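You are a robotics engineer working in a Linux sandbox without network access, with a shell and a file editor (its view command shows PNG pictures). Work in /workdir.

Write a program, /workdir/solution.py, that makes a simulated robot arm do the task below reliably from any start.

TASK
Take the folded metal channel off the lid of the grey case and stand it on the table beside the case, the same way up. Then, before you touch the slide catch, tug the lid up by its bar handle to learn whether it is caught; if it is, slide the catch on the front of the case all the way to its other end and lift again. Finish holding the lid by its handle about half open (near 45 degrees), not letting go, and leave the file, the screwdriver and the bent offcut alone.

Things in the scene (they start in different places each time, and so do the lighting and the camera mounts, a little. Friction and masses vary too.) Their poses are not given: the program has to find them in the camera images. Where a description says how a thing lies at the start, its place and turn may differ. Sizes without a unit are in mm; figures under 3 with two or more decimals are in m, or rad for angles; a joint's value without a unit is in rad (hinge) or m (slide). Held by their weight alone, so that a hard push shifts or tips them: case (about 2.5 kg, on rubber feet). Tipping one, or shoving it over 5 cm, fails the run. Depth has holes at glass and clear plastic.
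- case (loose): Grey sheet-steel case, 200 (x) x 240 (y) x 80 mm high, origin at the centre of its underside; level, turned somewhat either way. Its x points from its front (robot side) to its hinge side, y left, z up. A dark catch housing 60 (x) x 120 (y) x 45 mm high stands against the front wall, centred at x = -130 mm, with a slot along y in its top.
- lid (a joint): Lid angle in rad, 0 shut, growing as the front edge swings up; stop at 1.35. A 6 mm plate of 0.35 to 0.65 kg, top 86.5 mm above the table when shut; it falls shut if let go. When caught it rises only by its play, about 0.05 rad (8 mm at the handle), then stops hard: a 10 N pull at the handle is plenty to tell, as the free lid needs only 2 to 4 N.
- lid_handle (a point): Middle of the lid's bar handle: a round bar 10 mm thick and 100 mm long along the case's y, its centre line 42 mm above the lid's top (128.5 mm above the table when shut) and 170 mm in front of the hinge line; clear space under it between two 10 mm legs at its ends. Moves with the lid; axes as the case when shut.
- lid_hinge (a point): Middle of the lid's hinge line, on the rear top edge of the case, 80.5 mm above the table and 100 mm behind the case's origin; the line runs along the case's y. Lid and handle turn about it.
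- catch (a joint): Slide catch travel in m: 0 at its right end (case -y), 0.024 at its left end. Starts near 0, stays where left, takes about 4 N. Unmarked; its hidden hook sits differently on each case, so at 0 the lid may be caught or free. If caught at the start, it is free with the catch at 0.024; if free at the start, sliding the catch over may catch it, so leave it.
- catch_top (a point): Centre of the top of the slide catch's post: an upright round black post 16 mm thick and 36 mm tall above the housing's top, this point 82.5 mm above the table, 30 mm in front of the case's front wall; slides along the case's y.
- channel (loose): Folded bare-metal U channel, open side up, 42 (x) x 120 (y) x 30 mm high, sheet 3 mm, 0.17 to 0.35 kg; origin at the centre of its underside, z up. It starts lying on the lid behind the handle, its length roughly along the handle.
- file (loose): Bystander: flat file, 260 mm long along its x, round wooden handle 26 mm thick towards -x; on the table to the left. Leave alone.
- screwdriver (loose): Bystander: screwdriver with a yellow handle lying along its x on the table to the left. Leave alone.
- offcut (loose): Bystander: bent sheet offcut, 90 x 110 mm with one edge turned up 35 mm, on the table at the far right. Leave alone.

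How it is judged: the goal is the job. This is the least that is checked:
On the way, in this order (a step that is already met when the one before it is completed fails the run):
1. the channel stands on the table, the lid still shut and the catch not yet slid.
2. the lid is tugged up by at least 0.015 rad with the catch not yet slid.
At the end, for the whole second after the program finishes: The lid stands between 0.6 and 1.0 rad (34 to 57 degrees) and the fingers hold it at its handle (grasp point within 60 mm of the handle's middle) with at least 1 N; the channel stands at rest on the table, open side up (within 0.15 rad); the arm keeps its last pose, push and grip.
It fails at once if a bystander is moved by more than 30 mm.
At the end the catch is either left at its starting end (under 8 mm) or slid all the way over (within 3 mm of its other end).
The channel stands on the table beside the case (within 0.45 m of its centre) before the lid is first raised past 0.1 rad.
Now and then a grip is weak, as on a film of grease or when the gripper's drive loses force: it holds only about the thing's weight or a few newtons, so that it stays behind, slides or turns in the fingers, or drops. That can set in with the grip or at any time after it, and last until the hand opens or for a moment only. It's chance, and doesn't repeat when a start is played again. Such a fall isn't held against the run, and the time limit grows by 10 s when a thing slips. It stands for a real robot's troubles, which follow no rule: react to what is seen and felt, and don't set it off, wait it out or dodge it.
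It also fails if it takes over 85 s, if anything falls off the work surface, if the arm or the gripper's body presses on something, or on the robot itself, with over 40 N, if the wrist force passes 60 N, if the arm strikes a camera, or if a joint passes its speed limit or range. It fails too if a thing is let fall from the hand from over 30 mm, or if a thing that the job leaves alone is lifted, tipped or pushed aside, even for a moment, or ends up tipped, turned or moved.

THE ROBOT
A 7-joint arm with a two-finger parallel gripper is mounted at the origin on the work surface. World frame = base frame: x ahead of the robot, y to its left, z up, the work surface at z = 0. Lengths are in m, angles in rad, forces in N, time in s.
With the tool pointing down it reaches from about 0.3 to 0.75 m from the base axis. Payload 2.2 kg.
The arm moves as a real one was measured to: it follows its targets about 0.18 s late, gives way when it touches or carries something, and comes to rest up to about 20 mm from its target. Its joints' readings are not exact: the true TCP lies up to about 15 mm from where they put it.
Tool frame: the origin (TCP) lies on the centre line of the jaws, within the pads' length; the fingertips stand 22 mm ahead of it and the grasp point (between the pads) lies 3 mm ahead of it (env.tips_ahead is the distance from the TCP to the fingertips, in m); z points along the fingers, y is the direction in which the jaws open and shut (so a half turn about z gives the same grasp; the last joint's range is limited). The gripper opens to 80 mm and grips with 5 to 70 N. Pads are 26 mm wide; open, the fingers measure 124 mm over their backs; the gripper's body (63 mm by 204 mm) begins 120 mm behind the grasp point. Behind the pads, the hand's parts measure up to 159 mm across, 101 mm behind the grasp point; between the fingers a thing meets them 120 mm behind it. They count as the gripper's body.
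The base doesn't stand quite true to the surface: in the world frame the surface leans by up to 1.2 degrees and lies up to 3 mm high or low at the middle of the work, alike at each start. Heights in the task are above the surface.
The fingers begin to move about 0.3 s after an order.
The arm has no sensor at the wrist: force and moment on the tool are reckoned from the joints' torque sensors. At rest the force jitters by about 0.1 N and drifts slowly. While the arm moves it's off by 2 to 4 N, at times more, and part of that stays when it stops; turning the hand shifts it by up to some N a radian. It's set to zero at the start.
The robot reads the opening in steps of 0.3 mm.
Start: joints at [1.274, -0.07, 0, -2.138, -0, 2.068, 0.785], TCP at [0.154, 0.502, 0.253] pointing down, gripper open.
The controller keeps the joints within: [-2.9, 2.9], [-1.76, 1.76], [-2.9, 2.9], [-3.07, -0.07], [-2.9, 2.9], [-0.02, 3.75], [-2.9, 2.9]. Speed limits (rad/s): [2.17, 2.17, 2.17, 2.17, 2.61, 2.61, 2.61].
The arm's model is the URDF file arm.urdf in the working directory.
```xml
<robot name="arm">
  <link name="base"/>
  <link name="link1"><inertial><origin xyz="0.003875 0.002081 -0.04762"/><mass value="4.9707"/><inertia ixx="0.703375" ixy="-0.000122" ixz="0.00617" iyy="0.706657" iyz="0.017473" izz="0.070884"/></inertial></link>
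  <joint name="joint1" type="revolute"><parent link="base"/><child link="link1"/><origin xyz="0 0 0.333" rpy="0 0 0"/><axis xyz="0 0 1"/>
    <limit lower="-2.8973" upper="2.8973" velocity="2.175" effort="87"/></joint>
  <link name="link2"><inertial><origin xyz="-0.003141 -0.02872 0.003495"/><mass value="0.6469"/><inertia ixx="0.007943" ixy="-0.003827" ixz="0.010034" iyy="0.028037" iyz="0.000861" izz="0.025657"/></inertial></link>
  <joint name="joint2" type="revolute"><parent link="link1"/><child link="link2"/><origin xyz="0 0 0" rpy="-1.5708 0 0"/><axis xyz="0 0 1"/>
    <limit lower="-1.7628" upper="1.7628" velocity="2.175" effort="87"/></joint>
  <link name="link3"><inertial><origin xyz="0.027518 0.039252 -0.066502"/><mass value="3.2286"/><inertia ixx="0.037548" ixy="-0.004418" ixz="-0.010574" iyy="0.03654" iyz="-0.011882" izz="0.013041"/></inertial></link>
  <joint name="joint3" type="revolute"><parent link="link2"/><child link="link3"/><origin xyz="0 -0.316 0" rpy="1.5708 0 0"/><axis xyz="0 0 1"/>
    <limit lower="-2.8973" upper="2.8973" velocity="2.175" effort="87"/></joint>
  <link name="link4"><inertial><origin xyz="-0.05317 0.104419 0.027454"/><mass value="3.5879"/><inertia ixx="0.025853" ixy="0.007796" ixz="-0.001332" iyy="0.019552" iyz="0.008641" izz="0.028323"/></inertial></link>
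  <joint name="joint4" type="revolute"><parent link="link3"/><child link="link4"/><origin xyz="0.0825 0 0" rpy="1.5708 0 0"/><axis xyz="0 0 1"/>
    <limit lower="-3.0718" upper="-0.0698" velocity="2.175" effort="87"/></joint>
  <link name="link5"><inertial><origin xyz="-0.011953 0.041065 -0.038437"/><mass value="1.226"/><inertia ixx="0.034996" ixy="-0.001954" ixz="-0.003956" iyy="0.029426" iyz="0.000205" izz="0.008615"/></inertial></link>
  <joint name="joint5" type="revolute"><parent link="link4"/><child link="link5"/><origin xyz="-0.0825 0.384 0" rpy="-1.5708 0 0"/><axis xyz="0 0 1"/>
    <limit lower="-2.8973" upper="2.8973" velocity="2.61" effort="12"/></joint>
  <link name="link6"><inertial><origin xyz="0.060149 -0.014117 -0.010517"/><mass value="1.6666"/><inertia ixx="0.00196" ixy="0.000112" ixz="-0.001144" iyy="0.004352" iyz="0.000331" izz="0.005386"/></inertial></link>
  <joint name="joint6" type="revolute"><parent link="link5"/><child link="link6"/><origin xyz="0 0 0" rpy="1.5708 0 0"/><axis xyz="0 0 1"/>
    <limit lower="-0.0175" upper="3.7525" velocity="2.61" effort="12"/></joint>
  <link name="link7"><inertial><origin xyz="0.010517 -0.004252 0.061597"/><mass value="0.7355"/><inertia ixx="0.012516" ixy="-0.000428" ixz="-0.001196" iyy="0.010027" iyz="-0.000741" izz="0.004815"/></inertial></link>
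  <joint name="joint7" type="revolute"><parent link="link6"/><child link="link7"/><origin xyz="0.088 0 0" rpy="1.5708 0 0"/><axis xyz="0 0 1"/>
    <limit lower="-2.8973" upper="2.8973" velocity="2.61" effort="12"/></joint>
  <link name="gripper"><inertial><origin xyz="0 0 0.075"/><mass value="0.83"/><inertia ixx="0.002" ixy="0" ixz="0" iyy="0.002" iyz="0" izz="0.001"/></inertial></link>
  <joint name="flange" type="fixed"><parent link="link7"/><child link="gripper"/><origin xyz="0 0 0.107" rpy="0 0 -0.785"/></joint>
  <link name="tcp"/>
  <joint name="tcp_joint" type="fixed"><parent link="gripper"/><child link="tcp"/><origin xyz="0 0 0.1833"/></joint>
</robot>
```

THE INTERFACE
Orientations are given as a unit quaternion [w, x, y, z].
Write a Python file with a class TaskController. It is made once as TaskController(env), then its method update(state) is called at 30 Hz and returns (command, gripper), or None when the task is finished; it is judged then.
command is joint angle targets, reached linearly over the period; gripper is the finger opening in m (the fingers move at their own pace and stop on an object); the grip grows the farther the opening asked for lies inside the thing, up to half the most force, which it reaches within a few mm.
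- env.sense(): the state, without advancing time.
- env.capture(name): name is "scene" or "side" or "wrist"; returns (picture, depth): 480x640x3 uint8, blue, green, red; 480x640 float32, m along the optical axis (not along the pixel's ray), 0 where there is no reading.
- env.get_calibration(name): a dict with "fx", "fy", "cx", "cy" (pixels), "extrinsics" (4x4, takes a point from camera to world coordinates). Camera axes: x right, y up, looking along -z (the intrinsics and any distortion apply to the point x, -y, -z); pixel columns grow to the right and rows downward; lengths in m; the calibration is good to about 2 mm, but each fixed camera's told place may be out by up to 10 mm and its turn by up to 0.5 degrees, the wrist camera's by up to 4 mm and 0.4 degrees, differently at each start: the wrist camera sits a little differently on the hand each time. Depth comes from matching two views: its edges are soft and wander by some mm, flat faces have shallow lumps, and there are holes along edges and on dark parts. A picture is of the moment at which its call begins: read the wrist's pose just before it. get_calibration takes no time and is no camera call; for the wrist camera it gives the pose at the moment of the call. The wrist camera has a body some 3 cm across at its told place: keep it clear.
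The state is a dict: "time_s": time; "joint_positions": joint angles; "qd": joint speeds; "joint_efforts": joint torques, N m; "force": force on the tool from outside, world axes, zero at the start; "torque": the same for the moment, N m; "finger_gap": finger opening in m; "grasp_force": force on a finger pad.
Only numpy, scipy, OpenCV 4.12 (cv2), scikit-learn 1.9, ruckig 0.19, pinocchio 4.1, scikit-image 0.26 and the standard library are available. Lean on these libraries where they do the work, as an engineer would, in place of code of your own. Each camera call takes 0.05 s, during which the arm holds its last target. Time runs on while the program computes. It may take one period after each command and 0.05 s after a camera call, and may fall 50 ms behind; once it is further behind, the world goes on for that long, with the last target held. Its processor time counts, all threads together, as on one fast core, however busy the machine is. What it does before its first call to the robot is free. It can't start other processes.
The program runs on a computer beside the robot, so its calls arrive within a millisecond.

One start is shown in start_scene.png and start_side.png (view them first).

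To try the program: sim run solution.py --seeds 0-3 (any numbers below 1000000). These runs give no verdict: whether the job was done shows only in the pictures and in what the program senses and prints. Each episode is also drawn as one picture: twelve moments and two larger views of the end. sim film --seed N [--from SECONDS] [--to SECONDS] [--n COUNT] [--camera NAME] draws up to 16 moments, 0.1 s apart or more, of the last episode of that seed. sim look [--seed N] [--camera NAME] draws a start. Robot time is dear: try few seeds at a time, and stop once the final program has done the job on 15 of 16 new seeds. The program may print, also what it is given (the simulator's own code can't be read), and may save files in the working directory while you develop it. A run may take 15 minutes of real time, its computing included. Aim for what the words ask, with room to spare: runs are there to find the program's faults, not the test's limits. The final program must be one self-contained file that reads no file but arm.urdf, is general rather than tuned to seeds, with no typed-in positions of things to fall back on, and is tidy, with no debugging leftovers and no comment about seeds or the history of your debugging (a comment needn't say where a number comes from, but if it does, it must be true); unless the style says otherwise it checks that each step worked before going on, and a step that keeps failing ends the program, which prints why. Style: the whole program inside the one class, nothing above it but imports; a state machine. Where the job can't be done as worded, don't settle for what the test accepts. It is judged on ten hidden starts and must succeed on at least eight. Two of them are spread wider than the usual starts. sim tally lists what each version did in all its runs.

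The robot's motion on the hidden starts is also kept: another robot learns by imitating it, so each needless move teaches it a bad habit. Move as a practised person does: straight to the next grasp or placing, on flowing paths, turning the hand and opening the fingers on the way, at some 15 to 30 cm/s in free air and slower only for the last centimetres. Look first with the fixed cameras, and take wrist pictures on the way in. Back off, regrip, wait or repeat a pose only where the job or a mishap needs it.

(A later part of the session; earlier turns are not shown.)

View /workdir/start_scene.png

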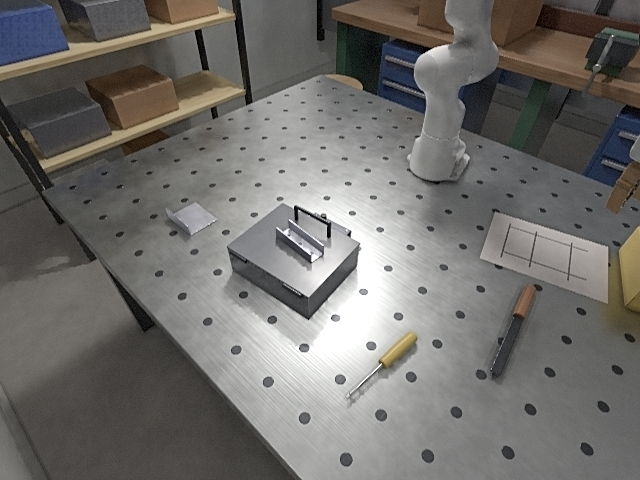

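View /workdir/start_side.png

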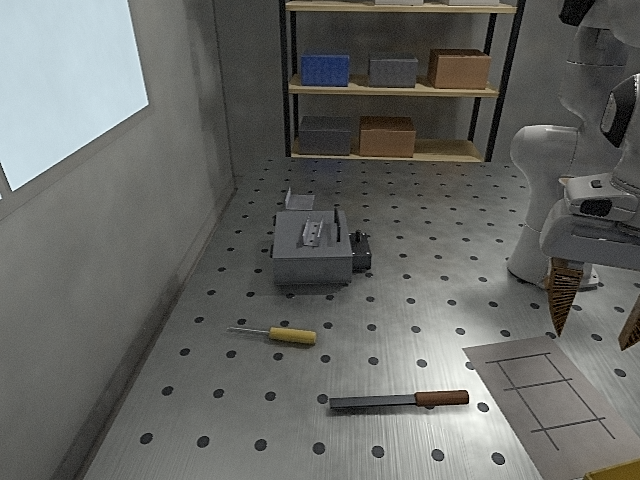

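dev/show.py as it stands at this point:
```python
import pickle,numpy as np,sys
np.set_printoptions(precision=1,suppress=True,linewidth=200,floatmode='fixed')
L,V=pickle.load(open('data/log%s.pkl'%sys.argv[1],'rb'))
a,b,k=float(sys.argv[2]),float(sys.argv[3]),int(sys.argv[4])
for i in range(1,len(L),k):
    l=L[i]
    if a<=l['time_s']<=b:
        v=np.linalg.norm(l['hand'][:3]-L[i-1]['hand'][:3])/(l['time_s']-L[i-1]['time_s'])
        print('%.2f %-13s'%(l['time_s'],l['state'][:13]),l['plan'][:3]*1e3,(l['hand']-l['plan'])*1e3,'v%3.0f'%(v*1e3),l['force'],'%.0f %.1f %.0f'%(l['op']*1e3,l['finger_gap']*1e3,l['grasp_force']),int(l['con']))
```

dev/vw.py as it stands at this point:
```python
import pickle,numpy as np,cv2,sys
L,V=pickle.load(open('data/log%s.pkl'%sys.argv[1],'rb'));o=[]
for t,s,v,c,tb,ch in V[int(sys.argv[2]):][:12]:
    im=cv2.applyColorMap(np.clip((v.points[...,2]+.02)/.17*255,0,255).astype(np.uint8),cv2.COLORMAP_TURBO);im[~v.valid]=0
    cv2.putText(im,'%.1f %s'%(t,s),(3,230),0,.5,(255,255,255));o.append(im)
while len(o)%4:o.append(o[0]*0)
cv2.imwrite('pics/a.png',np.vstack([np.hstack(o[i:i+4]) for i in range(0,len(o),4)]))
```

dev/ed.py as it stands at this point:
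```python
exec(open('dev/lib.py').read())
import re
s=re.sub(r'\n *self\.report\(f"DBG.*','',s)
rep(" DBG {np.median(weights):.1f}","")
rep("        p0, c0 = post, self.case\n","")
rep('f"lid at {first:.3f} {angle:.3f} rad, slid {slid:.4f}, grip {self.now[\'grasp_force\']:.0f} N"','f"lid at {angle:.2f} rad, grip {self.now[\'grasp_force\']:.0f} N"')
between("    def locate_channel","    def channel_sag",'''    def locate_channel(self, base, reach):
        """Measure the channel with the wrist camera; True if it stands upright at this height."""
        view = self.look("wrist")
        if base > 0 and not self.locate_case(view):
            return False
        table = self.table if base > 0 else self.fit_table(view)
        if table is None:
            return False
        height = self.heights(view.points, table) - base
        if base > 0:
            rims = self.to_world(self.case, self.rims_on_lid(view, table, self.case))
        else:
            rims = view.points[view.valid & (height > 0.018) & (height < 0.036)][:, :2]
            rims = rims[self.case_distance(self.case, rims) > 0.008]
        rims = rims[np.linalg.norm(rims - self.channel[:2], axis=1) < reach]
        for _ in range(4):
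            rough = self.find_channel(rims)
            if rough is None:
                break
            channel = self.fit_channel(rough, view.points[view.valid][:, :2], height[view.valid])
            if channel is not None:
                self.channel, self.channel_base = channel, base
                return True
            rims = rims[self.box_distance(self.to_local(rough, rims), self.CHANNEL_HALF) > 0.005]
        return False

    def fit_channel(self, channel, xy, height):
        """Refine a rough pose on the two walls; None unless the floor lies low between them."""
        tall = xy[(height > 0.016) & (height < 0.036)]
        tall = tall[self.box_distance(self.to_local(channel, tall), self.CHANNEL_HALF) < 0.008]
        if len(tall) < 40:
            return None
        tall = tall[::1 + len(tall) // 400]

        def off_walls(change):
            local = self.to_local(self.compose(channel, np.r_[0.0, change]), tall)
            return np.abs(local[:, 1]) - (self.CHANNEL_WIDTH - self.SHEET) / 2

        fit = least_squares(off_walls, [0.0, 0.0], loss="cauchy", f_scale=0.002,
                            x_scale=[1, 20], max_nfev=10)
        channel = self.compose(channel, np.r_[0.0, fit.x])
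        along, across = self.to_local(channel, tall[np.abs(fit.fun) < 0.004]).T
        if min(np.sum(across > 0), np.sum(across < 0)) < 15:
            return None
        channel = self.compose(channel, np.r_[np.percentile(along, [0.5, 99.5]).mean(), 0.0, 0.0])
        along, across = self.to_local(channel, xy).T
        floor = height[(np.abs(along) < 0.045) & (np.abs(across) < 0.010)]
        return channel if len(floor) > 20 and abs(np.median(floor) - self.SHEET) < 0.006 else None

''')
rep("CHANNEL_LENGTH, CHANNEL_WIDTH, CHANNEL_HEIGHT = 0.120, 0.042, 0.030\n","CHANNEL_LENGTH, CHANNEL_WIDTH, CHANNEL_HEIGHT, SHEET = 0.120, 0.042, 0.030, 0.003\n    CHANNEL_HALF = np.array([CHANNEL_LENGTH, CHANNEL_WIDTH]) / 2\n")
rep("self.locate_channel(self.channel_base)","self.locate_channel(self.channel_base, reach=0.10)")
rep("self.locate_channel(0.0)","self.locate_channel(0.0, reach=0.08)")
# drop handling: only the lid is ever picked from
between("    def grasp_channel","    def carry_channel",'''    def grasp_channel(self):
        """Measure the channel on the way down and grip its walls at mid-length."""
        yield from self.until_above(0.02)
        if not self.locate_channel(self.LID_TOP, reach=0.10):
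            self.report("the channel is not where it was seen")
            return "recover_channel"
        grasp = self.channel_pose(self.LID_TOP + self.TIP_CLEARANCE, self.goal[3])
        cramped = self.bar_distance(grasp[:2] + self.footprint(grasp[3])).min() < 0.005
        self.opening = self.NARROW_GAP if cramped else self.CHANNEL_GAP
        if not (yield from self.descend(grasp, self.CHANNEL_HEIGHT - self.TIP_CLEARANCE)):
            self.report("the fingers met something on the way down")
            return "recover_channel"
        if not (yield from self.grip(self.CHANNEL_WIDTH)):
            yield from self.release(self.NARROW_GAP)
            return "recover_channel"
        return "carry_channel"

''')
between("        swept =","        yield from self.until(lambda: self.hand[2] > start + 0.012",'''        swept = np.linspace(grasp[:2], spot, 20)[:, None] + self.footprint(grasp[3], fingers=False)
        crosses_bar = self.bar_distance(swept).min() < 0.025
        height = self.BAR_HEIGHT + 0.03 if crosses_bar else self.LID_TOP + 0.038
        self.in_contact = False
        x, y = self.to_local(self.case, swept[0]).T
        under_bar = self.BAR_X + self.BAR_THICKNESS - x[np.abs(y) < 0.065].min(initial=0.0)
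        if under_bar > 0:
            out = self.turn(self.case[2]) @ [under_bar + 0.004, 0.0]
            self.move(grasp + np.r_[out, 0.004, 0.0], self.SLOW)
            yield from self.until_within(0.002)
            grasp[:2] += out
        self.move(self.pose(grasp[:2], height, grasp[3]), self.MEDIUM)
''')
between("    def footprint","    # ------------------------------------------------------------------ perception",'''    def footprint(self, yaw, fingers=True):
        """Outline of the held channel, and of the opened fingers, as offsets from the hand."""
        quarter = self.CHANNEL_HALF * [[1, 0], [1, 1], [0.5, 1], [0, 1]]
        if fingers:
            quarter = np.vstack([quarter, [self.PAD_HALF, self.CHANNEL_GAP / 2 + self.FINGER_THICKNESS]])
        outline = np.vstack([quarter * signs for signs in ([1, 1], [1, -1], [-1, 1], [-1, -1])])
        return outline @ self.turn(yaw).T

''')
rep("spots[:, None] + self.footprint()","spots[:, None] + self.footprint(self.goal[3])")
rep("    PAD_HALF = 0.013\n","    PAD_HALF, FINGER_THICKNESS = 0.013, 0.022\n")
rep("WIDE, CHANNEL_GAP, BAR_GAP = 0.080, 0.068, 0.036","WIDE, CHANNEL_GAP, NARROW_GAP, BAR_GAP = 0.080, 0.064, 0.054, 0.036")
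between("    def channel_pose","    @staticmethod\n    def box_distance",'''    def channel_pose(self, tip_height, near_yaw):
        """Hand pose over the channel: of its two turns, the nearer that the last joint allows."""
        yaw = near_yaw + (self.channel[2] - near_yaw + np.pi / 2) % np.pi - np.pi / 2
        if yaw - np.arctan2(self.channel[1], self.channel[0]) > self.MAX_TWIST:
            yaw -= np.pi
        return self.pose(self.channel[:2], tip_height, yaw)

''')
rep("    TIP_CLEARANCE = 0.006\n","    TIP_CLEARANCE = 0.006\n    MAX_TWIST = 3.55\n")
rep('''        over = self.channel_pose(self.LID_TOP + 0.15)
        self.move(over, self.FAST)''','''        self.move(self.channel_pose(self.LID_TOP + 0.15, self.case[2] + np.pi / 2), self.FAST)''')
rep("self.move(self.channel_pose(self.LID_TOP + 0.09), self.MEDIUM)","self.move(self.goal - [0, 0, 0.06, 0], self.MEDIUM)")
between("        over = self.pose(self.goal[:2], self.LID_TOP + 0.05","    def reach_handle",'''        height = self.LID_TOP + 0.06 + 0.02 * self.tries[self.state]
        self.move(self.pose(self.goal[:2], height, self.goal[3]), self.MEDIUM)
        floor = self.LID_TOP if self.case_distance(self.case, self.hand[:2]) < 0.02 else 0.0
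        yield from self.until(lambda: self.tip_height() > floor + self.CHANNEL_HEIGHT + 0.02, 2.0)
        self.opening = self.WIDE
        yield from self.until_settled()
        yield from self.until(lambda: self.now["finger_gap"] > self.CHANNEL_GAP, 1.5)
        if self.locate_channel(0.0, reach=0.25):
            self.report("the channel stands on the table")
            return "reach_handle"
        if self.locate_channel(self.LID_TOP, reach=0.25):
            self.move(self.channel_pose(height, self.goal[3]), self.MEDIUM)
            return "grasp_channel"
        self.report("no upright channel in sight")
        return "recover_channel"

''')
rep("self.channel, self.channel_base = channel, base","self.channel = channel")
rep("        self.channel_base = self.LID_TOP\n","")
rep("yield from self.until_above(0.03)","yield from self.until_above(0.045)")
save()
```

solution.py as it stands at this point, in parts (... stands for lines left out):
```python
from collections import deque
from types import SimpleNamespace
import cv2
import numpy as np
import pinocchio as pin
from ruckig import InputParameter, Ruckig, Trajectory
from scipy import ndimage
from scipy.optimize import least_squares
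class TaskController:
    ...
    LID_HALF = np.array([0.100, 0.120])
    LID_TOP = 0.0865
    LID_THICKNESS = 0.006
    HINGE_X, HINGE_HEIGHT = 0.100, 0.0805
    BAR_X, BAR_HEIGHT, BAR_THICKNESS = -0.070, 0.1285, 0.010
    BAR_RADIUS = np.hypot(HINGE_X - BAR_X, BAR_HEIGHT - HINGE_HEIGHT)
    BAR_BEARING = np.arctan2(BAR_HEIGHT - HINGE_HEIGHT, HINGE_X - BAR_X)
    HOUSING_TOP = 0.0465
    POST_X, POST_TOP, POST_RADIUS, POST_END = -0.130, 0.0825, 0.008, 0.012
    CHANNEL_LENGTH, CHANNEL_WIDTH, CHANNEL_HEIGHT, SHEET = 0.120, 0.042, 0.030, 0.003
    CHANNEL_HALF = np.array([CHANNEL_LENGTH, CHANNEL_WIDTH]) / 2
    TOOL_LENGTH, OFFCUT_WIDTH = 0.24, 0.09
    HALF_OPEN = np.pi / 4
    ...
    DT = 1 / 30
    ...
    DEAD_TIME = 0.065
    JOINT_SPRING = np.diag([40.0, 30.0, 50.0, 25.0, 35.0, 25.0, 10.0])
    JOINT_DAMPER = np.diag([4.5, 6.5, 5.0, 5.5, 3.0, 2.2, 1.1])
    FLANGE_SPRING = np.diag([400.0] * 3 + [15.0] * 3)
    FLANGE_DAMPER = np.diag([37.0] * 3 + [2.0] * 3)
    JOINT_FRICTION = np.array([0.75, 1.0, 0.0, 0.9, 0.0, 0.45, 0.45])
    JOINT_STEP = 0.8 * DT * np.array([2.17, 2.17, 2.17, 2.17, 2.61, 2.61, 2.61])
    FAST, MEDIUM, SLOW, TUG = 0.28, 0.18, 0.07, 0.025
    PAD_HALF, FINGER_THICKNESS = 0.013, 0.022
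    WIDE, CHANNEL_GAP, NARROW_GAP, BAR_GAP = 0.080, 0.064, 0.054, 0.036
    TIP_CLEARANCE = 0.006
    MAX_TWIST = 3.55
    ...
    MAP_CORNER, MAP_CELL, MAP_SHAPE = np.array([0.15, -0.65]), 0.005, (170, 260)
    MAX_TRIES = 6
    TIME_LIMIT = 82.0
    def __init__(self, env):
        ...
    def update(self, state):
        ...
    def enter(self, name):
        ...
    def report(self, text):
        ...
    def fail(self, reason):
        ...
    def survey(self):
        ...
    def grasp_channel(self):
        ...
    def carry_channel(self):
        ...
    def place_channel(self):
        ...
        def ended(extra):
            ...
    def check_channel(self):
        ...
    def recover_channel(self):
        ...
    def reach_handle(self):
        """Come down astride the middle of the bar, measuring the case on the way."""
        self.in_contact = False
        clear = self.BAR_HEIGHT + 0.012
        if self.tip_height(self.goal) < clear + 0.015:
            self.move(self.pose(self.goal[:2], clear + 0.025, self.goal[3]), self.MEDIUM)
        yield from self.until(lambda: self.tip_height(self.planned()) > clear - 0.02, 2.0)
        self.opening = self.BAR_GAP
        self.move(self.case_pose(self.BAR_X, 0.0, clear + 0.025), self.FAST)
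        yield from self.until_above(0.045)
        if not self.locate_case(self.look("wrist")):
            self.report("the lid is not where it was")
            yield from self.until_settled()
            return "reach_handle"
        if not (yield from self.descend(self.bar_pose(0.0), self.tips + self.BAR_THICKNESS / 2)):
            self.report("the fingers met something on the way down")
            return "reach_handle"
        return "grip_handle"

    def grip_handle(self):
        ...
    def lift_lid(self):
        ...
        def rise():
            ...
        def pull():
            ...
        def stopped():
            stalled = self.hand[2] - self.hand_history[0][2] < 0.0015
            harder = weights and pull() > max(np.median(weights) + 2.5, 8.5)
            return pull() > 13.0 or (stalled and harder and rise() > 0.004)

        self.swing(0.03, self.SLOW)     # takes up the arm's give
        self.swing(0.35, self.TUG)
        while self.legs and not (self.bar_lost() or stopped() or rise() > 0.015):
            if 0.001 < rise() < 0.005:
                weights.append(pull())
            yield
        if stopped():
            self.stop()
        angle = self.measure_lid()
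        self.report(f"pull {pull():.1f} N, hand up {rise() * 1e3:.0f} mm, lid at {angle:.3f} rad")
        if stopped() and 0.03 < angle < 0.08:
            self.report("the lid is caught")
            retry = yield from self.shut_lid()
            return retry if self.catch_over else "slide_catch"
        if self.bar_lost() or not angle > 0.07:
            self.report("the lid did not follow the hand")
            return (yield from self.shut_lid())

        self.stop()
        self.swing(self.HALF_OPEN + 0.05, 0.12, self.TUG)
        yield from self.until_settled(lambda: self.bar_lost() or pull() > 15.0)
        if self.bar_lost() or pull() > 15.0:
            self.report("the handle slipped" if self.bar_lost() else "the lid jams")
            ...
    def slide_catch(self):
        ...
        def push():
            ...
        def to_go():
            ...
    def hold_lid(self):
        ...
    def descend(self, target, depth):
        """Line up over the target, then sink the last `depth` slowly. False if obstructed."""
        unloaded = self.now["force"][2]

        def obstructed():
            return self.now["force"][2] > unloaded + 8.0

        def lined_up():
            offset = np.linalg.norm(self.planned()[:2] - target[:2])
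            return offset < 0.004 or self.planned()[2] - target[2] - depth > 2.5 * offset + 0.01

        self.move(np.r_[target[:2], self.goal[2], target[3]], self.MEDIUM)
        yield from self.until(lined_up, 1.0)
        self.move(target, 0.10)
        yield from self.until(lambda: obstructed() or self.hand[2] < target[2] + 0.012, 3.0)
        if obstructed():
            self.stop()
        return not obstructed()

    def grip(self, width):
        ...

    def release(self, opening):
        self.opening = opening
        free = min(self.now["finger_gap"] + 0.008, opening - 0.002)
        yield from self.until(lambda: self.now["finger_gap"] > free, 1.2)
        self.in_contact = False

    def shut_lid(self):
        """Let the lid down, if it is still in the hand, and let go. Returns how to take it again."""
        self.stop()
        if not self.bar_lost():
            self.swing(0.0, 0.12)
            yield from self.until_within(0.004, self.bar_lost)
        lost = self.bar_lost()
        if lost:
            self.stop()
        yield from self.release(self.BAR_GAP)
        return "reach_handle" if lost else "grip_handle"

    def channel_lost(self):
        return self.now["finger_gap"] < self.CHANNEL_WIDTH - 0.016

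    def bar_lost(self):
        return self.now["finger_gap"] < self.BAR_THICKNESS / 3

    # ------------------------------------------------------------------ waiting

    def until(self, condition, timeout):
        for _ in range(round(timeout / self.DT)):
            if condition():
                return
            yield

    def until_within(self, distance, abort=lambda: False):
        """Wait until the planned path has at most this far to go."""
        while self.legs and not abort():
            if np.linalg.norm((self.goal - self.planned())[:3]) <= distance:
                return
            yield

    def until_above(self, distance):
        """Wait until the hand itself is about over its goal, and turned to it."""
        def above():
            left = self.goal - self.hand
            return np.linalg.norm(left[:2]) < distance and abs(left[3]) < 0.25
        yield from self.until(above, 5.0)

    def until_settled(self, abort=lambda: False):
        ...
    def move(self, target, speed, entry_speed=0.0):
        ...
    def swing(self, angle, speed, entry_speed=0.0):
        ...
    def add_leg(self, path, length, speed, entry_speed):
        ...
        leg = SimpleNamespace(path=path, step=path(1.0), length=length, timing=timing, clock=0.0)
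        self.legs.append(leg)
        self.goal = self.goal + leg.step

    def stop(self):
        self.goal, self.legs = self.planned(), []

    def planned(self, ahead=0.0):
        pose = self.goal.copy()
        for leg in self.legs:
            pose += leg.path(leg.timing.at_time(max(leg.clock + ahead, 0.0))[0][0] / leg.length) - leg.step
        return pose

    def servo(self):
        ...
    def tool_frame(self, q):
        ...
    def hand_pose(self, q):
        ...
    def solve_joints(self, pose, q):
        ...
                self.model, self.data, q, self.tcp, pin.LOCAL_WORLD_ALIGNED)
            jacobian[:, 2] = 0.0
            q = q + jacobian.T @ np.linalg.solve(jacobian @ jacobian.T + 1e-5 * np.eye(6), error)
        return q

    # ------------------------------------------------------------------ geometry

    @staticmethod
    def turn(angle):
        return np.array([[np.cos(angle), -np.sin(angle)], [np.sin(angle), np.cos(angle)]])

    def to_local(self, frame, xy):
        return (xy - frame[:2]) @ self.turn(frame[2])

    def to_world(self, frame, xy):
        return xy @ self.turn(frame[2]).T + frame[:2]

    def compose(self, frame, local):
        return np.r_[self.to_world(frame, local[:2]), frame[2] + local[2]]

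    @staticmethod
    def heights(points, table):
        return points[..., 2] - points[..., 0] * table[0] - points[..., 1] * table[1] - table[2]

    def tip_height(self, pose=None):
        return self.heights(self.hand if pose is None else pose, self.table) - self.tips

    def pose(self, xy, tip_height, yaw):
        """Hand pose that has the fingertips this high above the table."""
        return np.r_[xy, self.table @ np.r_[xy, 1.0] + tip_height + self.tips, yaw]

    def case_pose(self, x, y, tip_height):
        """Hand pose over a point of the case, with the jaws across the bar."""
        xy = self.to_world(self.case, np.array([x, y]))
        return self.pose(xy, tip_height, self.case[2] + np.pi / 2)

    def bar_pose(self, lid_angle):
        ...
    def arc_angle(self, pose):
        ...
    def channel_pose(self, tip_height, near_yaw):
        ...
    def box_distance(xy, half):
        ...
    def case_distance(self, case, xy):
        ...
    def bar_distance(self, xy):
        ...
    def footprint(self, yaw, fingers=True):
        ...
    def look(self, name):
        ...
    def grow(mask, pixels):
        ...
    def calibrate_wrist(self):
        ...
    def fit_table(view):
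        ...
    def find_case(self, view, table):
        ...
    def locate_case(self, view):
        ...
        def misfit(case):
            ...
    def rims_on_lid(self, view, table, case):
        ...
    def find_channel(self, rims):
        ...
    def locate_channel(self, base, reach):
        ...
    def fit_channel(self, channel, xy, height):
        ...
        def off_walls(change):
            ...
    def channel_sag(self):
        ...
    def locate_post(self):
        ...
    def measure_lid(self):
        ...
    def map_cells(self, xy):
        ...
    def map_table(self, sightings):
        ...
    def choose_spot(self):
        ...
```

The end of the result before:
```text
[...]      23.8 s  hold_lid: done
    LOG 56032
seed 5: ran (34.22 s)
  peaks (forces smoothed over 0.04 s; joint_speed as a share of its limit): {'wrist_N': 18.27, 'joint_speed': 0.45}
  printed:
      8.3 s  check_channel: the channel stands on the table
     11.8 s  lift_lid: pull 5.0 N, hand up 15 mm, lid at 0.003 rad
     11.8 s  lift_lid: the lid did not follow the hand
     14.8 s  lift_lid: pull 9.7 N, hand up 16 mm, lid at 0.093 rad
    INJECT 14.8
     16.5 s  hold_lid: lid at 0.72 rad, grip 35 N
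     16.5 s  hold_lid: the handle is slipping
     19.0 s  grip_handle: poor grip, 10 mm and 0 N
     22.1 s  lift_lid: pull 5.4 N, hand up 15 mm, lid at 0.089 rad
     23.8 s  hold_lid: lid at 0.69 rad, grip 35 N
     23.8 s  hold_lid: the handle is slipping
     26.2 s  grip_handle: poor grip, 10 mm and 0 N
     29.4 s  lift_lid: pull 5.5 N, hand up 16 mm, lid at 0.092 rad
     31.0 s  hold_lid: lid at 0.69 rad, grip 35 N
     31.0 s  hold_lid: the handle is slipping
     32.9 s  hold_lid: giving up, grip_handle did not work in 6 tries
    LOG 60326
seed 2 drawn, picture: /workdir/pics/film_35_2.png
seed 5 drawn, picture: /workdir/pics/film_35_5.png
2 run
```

```bash
cd /workdir; python dev/show.py 60326 11.5 24.2 4; python dev/vw.py 60326 4
```

View /workdir/pics/a.png

```text
11.58 lift_lid      [561.8   5.8 154.8] [-5.7  2.4 -9.2  0.9] v 26 [-0.9  1.0 -3.2] 0 12.1 1 1
11.72 lift_lid      [563.0   5.3 157.9] [-6.8  2.6 -9.7  0.4] v 16 [-1.9  0.7 -2.8] 0 12.1 1 1
11.85 lift_lid      [563.9   4.9 160.1] [ -7.6   2.8 -10.1   0.0] v 13 [-2.9  0.8 -4.1] 0 12.1 1 1
12.03 lift_lid      [562.5   5.5 156.6] [-6.1  2.0 -5.0 -0.3] v  5 [-0.8  1.0 -3.2] 0 12.1 1 1
12.17 lift_lid      [558.7   7.1 145.8] [-2.6  0.4  3.5 -0.3] v 23 [-1.2  0.4  3.3] 0 12.1 1 1
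12.30 lift_lid      [556.1   8.1 136.9] [-0.9 -0.6  6.9 -1.3] v 50 [-2.2 -0.1  4.1] 36 11.0 1 1
12.43 lift_lid      [555.7   8.3 135.6] [-1.7 -0.4  6.2 -0.7] v  4 [-2.8 -0.8  8.1] 36 6.5 35 1
12.57 lift_lid      [555.7   8.3 135.6] [-1.7 -0.4  6.3 -0.7] v  0 [-2.7 -0.4  6.3] 36 6.5 35 1
12.70 lift_lid      [555.7   8.3 135.6] [-1.7 -0.4  6.3 -0.7] v  1 [-2.6 -0.6  6.4] 36 6.5 35 1
12.83 lift_lid      [555.7   8.3 135.6] [-1.7 -0.4  6.3 -0.7] v  0 [-2.6 -0.5  6.4] 36 6.5 35 1
12.97 lift_lid      [555.7   8.3 135.6] [-1.7 -0.4  6.3 -0.7] v  0 [-2.6 -0.5  6.4] 36 6.5 35 1
13.10 lift_lid      [555.7   8.3 135.6] [-1.7 -0.4  6.3 -0.7] v  0 [-2.6 -0.5  6.4] 36 6.5 35 1
13.23 lift_lid      [555.7   8.3 135.6] [-1.7 -0.4  6.3 -0.7] v  0 [-2.7 -0.6  6.4] 36 6.5 35 1
13.37 lift_lid      [555.7   8.3 135.6] [-1.7 -0.4  6.3 -0.7] v  0 [-2.5 -0.6  6.3] 36 6.5 35 1
13.50 lift_lid      [555.7   8.3 135.7] [-1.7 -0.4  6.2 -0.8] v  0 [-2.6 -0.6  6.3] 0 6.5 35 1
13.63 lift_lid      [557.1   7.7 140.6] [-3.0  0.2  1.5 -0.7] v  4 [-1.1 -0.9  0.6] 0 6.5 35 1
13.77 lift_lid      [558.8   7.0 146.1] [-4.7  0.9 -4.0 -0.8] v  1 [ 1.0 -0.5 -2.7] 0 6.5 35 1
13.90 lift_lid      [559.8   6.6 149.3] [-5.8  1.3 -7.1 -0.8] v  2 [ 1.4 -0.7 -4.0] 0 6.5 35 1
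14.03 lift_lid      [561.0   6.1 152.4] [-6.5  1.6 -9.1 -1.1] v 13 [ 0.5 -0.9 -3.6] 0 6.5 35 1
14.17 lift_lid      [562.1   5.7 155.5] [ -7.0   1.8 -10.0  -1.6] v 19 [-0.3  0.3 -5.0] 0 6.5 35 1
14.30 lift_lid      [563.3   5.2 158.6] [ -7.5   2.0 -10.6  -2.1] v 19 [ 0.0  0.1 -5.8] 0 6.5 35 1
14.43 lift_lid      [564.6   4.6 161.7] [ -8.0   2.2 -11.2  -2.7] v 19 [-1.4  0.2 -5.7] 0 6.5 35 1
14.57 lift_lid      [565.9   4.1 164.7] [ -8.5   2.3 -11.8  -3.4] v 20 [-2.0  0.9 -5.1] 0 6.5 35 1
14.70 lift_lid      [567.3   3.5 167.7] [ -9.0   2.5 -12.2  -4.1] v 21 [-1.8 -0.5 -4.8] 0 6.5 35 1
14.88 lift_lid      [568.8   2.9 170.9] [ -9.3   2.6 -11.7  -5.1] v 22 [-2.0  1.2 -3.4] 0 6.5 35 1
15.02 lift_lid      [573.1   1.2 179.1] [-12.4   3.8 -17.0  -6.0] v 32 [-3.4  1.4 -4.5] 0 6.5 35 1
15.15 lift_lid      [581.1  -2.1 192.3] [-16.7   5.4 -21.1  -4.9] v101 [-2.8  2.2 -4.7] 0 6.5 35 1
15.28 lift_lid      [590.4  -5.9 204.9] [-17.6   5.8 -18.6  -5.3] v148 [-2.6  0.6 -3.8] 0 15.8 1 1
15.42 lift_lid      [600.7 -10.1 216.6] [-17.5   5.2 -15.5  -6.3] v123 [-5.3  3.5  0.1] 0 22.3 4 1
15.55 lift_lid      [611.9 -14.6 227.2] [-24.0   8.0 -12.1  -4.7] v115 [-7.6  3.1  1.5] 0 11.0 5 1
15.68 lift_lid      [623.9 -19.6 236.7] [-26.3   8.7  -8.1  -4.1] v129 [-7.1  2.7  1.6] 0 6.5 35 1
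15.82 lift_lid      [635.6 -24.3 244.4] [-26.6   8.8  -4.8  -3.8] v122 [-6.9  2.2  2.6] 0 6.5 35 1
15.95 lift_lid      [640.3 -26.3 247.2] [-20.7   6.2   1.1  -3.9] v 90 [-6.3  2.1  3.6] 0 6.5 35 1
16.08 lift_lid      [640.5 -26.3 247.2] [-16.6   4.6   4.1  -5.6] v 14 [-5.6  1.5  3.1] 0 6.5 35 1
16.27 hold_lid      [640.5 -26.3 247.2] [-16.6   4.6   4.1  -5.6] v  0 [-5.8  1.2  2.5] 0 6.5 35 1
16.40 hold_lid      [640.5 -26.3 247.2] [-16.6   4.6   4.1  -5.6] v  0 [-5.8  1.2  2.4] 0 6.5 35 1
16.53 hold_lid      [640.5 -26.3 247.2] [-16.6   4.5   4.1  -5.6] v  0 [-5.7  1.2  2.4] 0 6.5 35 1
16.72 hold_lid      [637.3 -25.0 245.4] [-13.6   3.3   5.8  -5.6] v  4 [-5.2  1.5  2.9] 0 6.5 35 1
16.85 hold_lid      [626.4 -20.6 238.5] [-6.6  0.4  9.9 -3.3] v 68 [-3.4  1.9  5.2] 0 6.5 35 1
16.98 hold_lid      [614.2 -15.6 229.2] [-4.5 -0.3 11.1 -2.0] v113 [-3.6  0.3  4.3] 0 6.5 35 1
17.12 hold_lid      [602.8 -11.0 218.8] [-4.0 -0.3 11.1 -1.8] v122 [-3.3  0.7  3.9] 0 6.5 35 1
17.25 hold_lid      [592.4  -6.7 207.3] [-4.4 -0.0 10.3 -1.5] v131 [-2.5  2.0  1.8] 0 6.5 35 1
17.38 hold_lid      [582.9  -2.8 194.9] [-4.8  0.3  9.0 -1.3] v132 [-3.2  0.5  0.7] 0 6.5 35 1
17.52 hold_lid      [574.5   0.6 181.6] [-4.9  0.5  7.7 -1.2] v127 [-1.7  0.7  0.3] 0 6.5 35 1
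17.65 hold_lid      [567.2   3.6 167.6] [-4.6  0.5  6.9 -1.2] v124 [-1.5  0.7 -0.3] 0 6.5 35 1
17.78 hold_lid      [561.1   6.1 152.9] [-3.9  0.4  7.4 -1.3] v110 [-0.2  0.2 -1.4] 0 6.5 35 1
17.92 hold_lid      [556.8   7.8 139.7] [-2.6  0.1  9.2 -1.7] v 20 [-4.5 -1.9 16.2] 0 6.5 35 1
18.05 hold_lid      [555.7   8.3 135.6] [-1.5 -0.4 13.5 -1.9] v  0 [-3.3 -0.6 11.0] 36 6.5 35 1
18.18 hold_lid      [555.7   8.3 135.6] [-1.6 -0.4 13.5 -1.9] v  1 [-2.9 -0.8 10.3] 36 6.5 35 1
18.32 hold_lid      [555.7   8.3 135.6] [-1.6 -0.4 13.5 -1.9] v  0 [-1.2 -0.8  5.3] 36 7.9 6 1
18.45 grip_handle   [555.7   8.3 135.6] [-1.8 -0.4  9.5 -1.9] v 42 [ 1.4 -0.6  0.6] 0 18.9 0 1
18.58 grip_handle   [555.7   8.3 135.6] [-1.9 -0.4  4.8 -1.9] v 27 [1.3 0.0 1.4] 0 32.1 0 1
18.72 grip_handle   [555.7   8.3 135.6] [-1.9 -0.4  3.2 -1.9] v  4 [ 0.4 -0.6  1.4] 0 35.8 0 1
18.85 grip_handle   [555.7   8.3 135.6] [-1.9 -0.4  3.2 -1.9] v  1 [ 0.6 -1.0  1.6] 0 26.8 0 1
18.98 grip_handle   [555.7   8.3 135.6] [-1.8 -0.4  3.2 -1.9] v  0 [ 0.6 -0.9  1.7] 0 13.5 0 1
19.12 grip_handle   [555.7   8.3 135.6] [-1.8 -0.4  3.2 -1.9] v  0 [ 0.0 -0.8  1.9] 36 6.5 35 1
19.25 grip_handle   [555.7   8.3 135.6] [-1.8 -0.4  3.2 -1.9] v  0 [-0.1 -0.7  1.9] 36 6.5 35 1
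19.38 grip_handle   [555.7   8.3 135.6] [-1.8 -0.4  3.2 -1.9] v  0 [ 0.3 -0.7  1.7] 36 10.2 0 1
19.52 reach_handle  [555.7   8.3 135.8] [-1.8 -0.4  3.0 -1.9] v  0 [ 0.8 -1.0  1.8] 36 22.3 0 0
19.65 reach_handle  [555.7   8.3 142.2] [-1.8 -0.4 -3.2 -1.9] v  6 [ 0.9 -1.0  1.3] 36 34.1 0 0
19.83 grip_handle   [555.5   8.4 168.1] [  1.4  -0.5 -17.1  -1.1] v101 [-0.1 -1.3 -1.7] 0 36.1 0 0
19.97 grip_handle   [554.9   8.9 180.7] [  1.7  -1.0 -12.5   0.1] v129 [ 0.6 -0.7 -0.8] 0 36.1 0 0
20.10 grip_handle   [554.9   8.9 175.0] [ 0.3 -1.0  2.4 -2.4] v 18 [ 1.0 -0.2  0.6] 0 36.1 0 0
20.23 grip_handle   [554.9   8.9 162.1] [-0.6 -1.0  9.5 -2.4] v 67 [ 0.9 -0.9  1.0] 0 26.8 0 0
20.37 grip_handle   [554.9   8.9 148.7] [-0.2 -1.0 11.8 -2.4] v 90 [ 0.4 -0.8  0.6] 0 13.5 0 1
20.50 lift_lid      [555.0   8.9 138.4] [-0.8 -0.7 16.1 -2.0] v  7 [-2.7 -1.7 14.3] 0 6.5 35 1
20.63 lift_lid      [556.8   8.1 142.4] [-2.5 -0.0 12.3 -2.0] v  2 [-2.4 -2.2  7.1] 0 6.5 35 1
20.77 lift_lid      [558.2   7.6 147.0] [-4.0  0.6  7.7 -2.0] v  1 [-0.2 -2.1  4.9] 0 6.5 35 1
20.90 lift_lid      [559.3   7.1 150.1] [-5.0  1.0  4.7 -2.0] v  1 [ 0.2 -2.2  2.5] 0 6.5 35 1
21.03 lift_lid      [560.4   6.7 153.3] [-6.1  1.5  1.7 -2.0] v  1 [ 1.0 -2.0 -0.2] 0 6.5 35 1
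21.17 lift_lid      [561.6   6.2 156.4] [-7.2  1.9 -1.4 -2.1] v  1 [ 1.5 -2.0 -2.0] 0 6.5 35 1
21.30 lift_lid      [562.8   5.7 159.4] [-8.3  2.4 -4.3 -2.2] v  3 [ 1.3 -1.9 -2.7] 0 6.5 35 1
21.43 lift_lid      [564.1   5.2 162.5] [-9.2  2.7 -6.0 -2.5] v 15 [ 0.6 -0.4 -3.5] 0 6.5 35 1
21.57 lift_lid      [565.4   4.6 165.5] [-9.8  3.0 -6.6 -3.0] v 21 [-0.2 -0.8 -4.8] 0 6.5 35 1
21.70 lift_lid      [566.8   4.0 168.5] [-10.3   3.2  -7.0  -3.7] v 21 [-0.5 -0.3 -4.7] 0 6.5 35 1
21.83 lift_lid      [568.2   3.4 171.5] [-10.9   3.4  -7.3  -4.3] v 21 [-0.9  0.1 -5.2] 0 6.5 35 1
21.97 lift_lid      [569.7   2.8 174.4] [-11.5   3.6  -7.6  -5.1] v 22 [-1.1 -0.3 -4.0] 0 6.5 35 1
22.10 lift_lid      [571.3   2.2 177.4] [-12.1   3.9  -7.8  -5.7] v 21 [-1.7 -0.3 -4.2] 0 6.5 35 1
22.28 lift_lid      [574.7   0.8 183.5] [-14.2   4.7 -10.4  -6.7] v 22 [-2.7  1.4 -4.7] 0 6.5 35 1
22.42 lift_lid      [582.7  -2.5 195.8] [-19.5   6.8 -16.5  -3.5] v 74 [-5.0  1.9 -3.0] 0 6.5 35 1
22.55 lift_lid      [592.2  -6.4 208.2] [-23.5   8.4 -17.1  -1.2] v108 [-6.5  1.8 -2.8] 0 6.5 35 1
22.68 lift_lid      [602.7 -10.8 219.6] [-26.7   9.6 -15.2  -0.4] v120 [-6.9  2.3 -1.3] 0 6.5 35 1
22.82 lift_lid      [614.1 -15.5 229.9] [-29.3  10.6 -12.1  -0.1] v126 [-8.3  2.8 -0.8] 0 6.5 35 1
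22.95 lift_lid      [626.4 -20.5 239.1] [-31.0  11.2  -8.3  -0.2] v133 [-8.2  2.5  2.4] 0 6.5 35 1
23.08 lift_lid      [636.9 -24.9 245.7] [-29.7  10.5  -2.6  -0.4] v133 [-8.4  3.2  3.5] 0 6.5 35 1
23.22 lift_lid      [639.5 -26.0 247.2] [-22.3   7.4   4.8  -1.1] v 78 [-6.2  2.0  5.2] 0 6.5 35 1
23.35 lift_lid      [639.5 -26.0 247.3] [-19.7   6.3   7.1  -2.8] v  2 [-7.2  2.1  4.0] 0 6.5 35 1
23.53 hold_lid      [639.5 -26.0 247.3] [-19.7   6.3   7.1  -2.8] v  0 [-7.6  2.0  3.8] 0 6.5 35 1
23.67 hold_lid      [639.5 -26.0 247.3] [-19.7   6.3   7.1  -2.8] v  0 [-7.7  1.9  3.8] 0 6.5 35 1
23.85 hold_lid      [639.3 -25.9 247.1] [-19.5   6.2   7.2  -2.8] v  0 [-7.7  1.8  3.8] 0 6.5 35 1
23.98 hold_lid      [634.2 -23.8 244.2] [-14.8   4.2   9.8  -2.7] v 13 [-6.5  2.6  4.6] 0 6.5 35 1
24.12 hold_lid      [622.4 -18.9 236.3] [-8.6  1.7 13.3  0.2] v 86 [-5.2  0.5  6.1] 0 6.5 35 1
```

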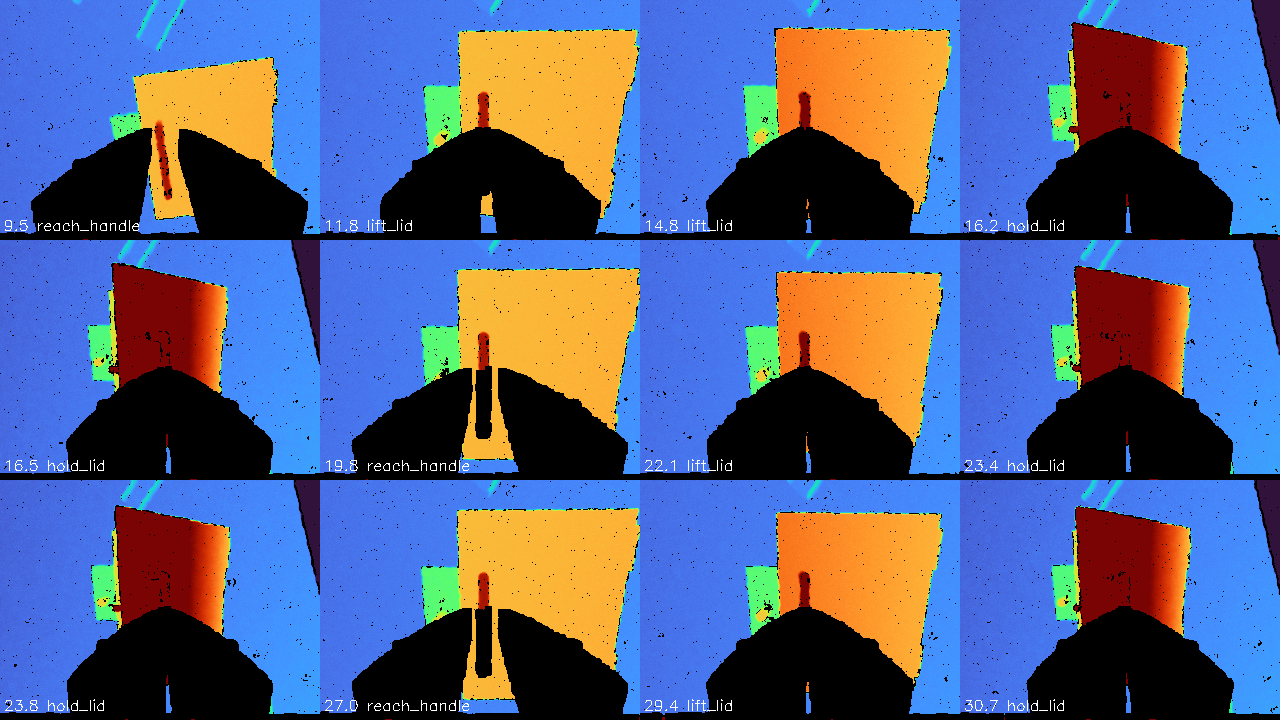

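```bash
cd /workdir; cat > dev/ed.py <<'E'
exec(open('dev/lib.py').read())
between("        while self.legs and not abort():","    def until_above",'''        while self.legs and not abort():
            if sum(leg.length - self.travelled(leg) for leg in self.legs) <= distance:
                return
            yield

''')
between("    def planned(self","    def servo",'''    @staticmethod
    def travelled(leg, ahead=0.0):
        return leg.timing.at_time(max(leg.clock + ahead, 0.0))[0][0]

    def planned(self, ahead=0.0):
        pose = self.goal.copy()
        for leg in self.legs:
            pose += leg.path(self.travelled(leg, ahead) / leg.length) - leg.step
        return pose

''')
rep("        yield from self.until(lambda: obstructed() or self.hand[2] < target[2] + 0.012, 3.0)\n","        yield from self.until_within(0.004, obstructed)\n")
between("    def shut_lid","    def channel_lost",'''    def shut_lid(self):
        """Let the lid down, if it is still in the hand, and let go."""
        def down():
            return self.bar_lost() or self.now["force"][2] > self.unloaded[2] + 4.0

        self.stop()
        if not self.bar_lost():
            self.swing(min(self.arc_angle(self.goal), 0.07), 0.12)
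            yield from self.until_within(0.004, self.bar_lost)
            self.swing(0.0, 0.04)
            yield from self.until_within(0.004, down)
        lost = self.bar_lost()
        if down():
            self.stop()
        yield from self.release(self.BAR_GAP)
        return not lost

    def retake_handle(self):
        """Shut the lid and get ready for a fresh grip; returns the state that takes it."""
        if not (yield from self.shut_lid()):
            return "reach_handle"
        self.move(self.bar_pose(0.0), self.SLOW)
        yield from self.until_within(0.002)
        yield from self.until(lambda: self.now["finger_gap"] > self.BAR_GAP - 0.012, 1.0)
        return "grip_handle"

''')
rep('''            retry = yield from self.shut_lid()
            return retry if self.catch_over else "slide_catch"
''','''            if self.catch_over:
                return (yield from self.retake_handle())
            yield from self.shut_lid()
            return "slide_catch"
''')
s=s.replace("return (yield from self.shut_lid())","return (yield from self.retake_handle())")
rep('''if it is still in the hand, and let go."""''','''and let go. False if the bar had already left the fingers."""''')
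rep("Let the lid down, and","Let the lid down and")
rep("        yield from self.until_above(0.045)\n","        yield from self.until_within(0.06)\n        yield from self.until_above(0.045)\n")
save()
E
python dev/ed.py
cat > dev/inj.py <<'E'

_B2=TaskController
class TaskController(_B2):
    ev={}
    def update(s,st):
        r=super().update(st)
        if r is None: return r
        t=st['time_s']
        if s.state=='lift_lid':
            n=s.tries['lift_lid']
            if n==1: return r[0],(.012 if t-s.ev.setdefault(1,t)<.45 else r[1])
            if 2 not in s.ev and s.arc_angle(s.hand)>.07 and n>1+s.catch_over: s.ev[2]=t;print('INJECT',t)
            if 2 in s.ev and t-s.ev[2]<.5: return r[0],.05
        return r
E
cat solution.py dev/tail.py dev/inj.py > dev/t.py; sim run dev/t.py --seeds 2,5
```

```text
seed 2: ran (30.38 s)
  peaks (forces smoothed over 0.04 s; joint_speed as a share of its limit): {'wrist_N': 10.22, 'joint_speed': 0.68}
  printed:
      7.9 s  check_channel: the channel stands on the table
     11.6 s  lift_lid: pull 4.3 N, hand up 15 mm, lid at 0.015 rad
     11.6 s  lift_lid: the lid did not follow the hand
     14.2 s  lift_lid: pull 12.3 N, hand up 8 mm, lid at 0.049 rad
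     14.2 s  lift_lid: the lid is caught
    INJECT 22.3
     22.4 s  lift_lid: pull 6.0 N, hand up 15 mm, lid at 0.088 rad
     23.6 s  lift_lid: the handle slipped
     27.2 s  lift_lid: pull 6.9 N, hand up 16 mm, lid at 0.098 rad
     29.0 s  hold_lid: lid at 0.77 rad, grip 35 N
     29.0 s  hold_lid: done
    LOG 56032
seed 5: ran (22.72 s)
  peaks (forces smoothed over 0.04 s; joint_speed as a share of its limit): {'wrist_N': 9.62, 'joint_speed': 0.45}
  printed:
      8.3 s  check_channel: the channel stands on the table
     11.9 s  lift_lid: pull 5.9 N, hand up 15 mm, lid at 0.013 rad
     11.9 s  lift_lid: the lid did not follow the hand
    INJECT 14.6333
     14.8 s  lift_lid: pull 3.9 N, hand up 15 mm, lid at 0.090 rad
     16.0 s  lift_lid: the handle slipped
     19.6 s  lift_lid: pull 5.0 N, hand up 16 mm, lid at 0.099 rad
     21.4 s  hold_lid: lid at 0.77 rad, grip 35 N
     21.4 s  hold_lid: done
    LOG 60326
seed 2 drawn, picture: /workdir/pics/film_37_2.png
seed 5 drawn, picture: /workdir/pics/film_37_5.png
2 run
```

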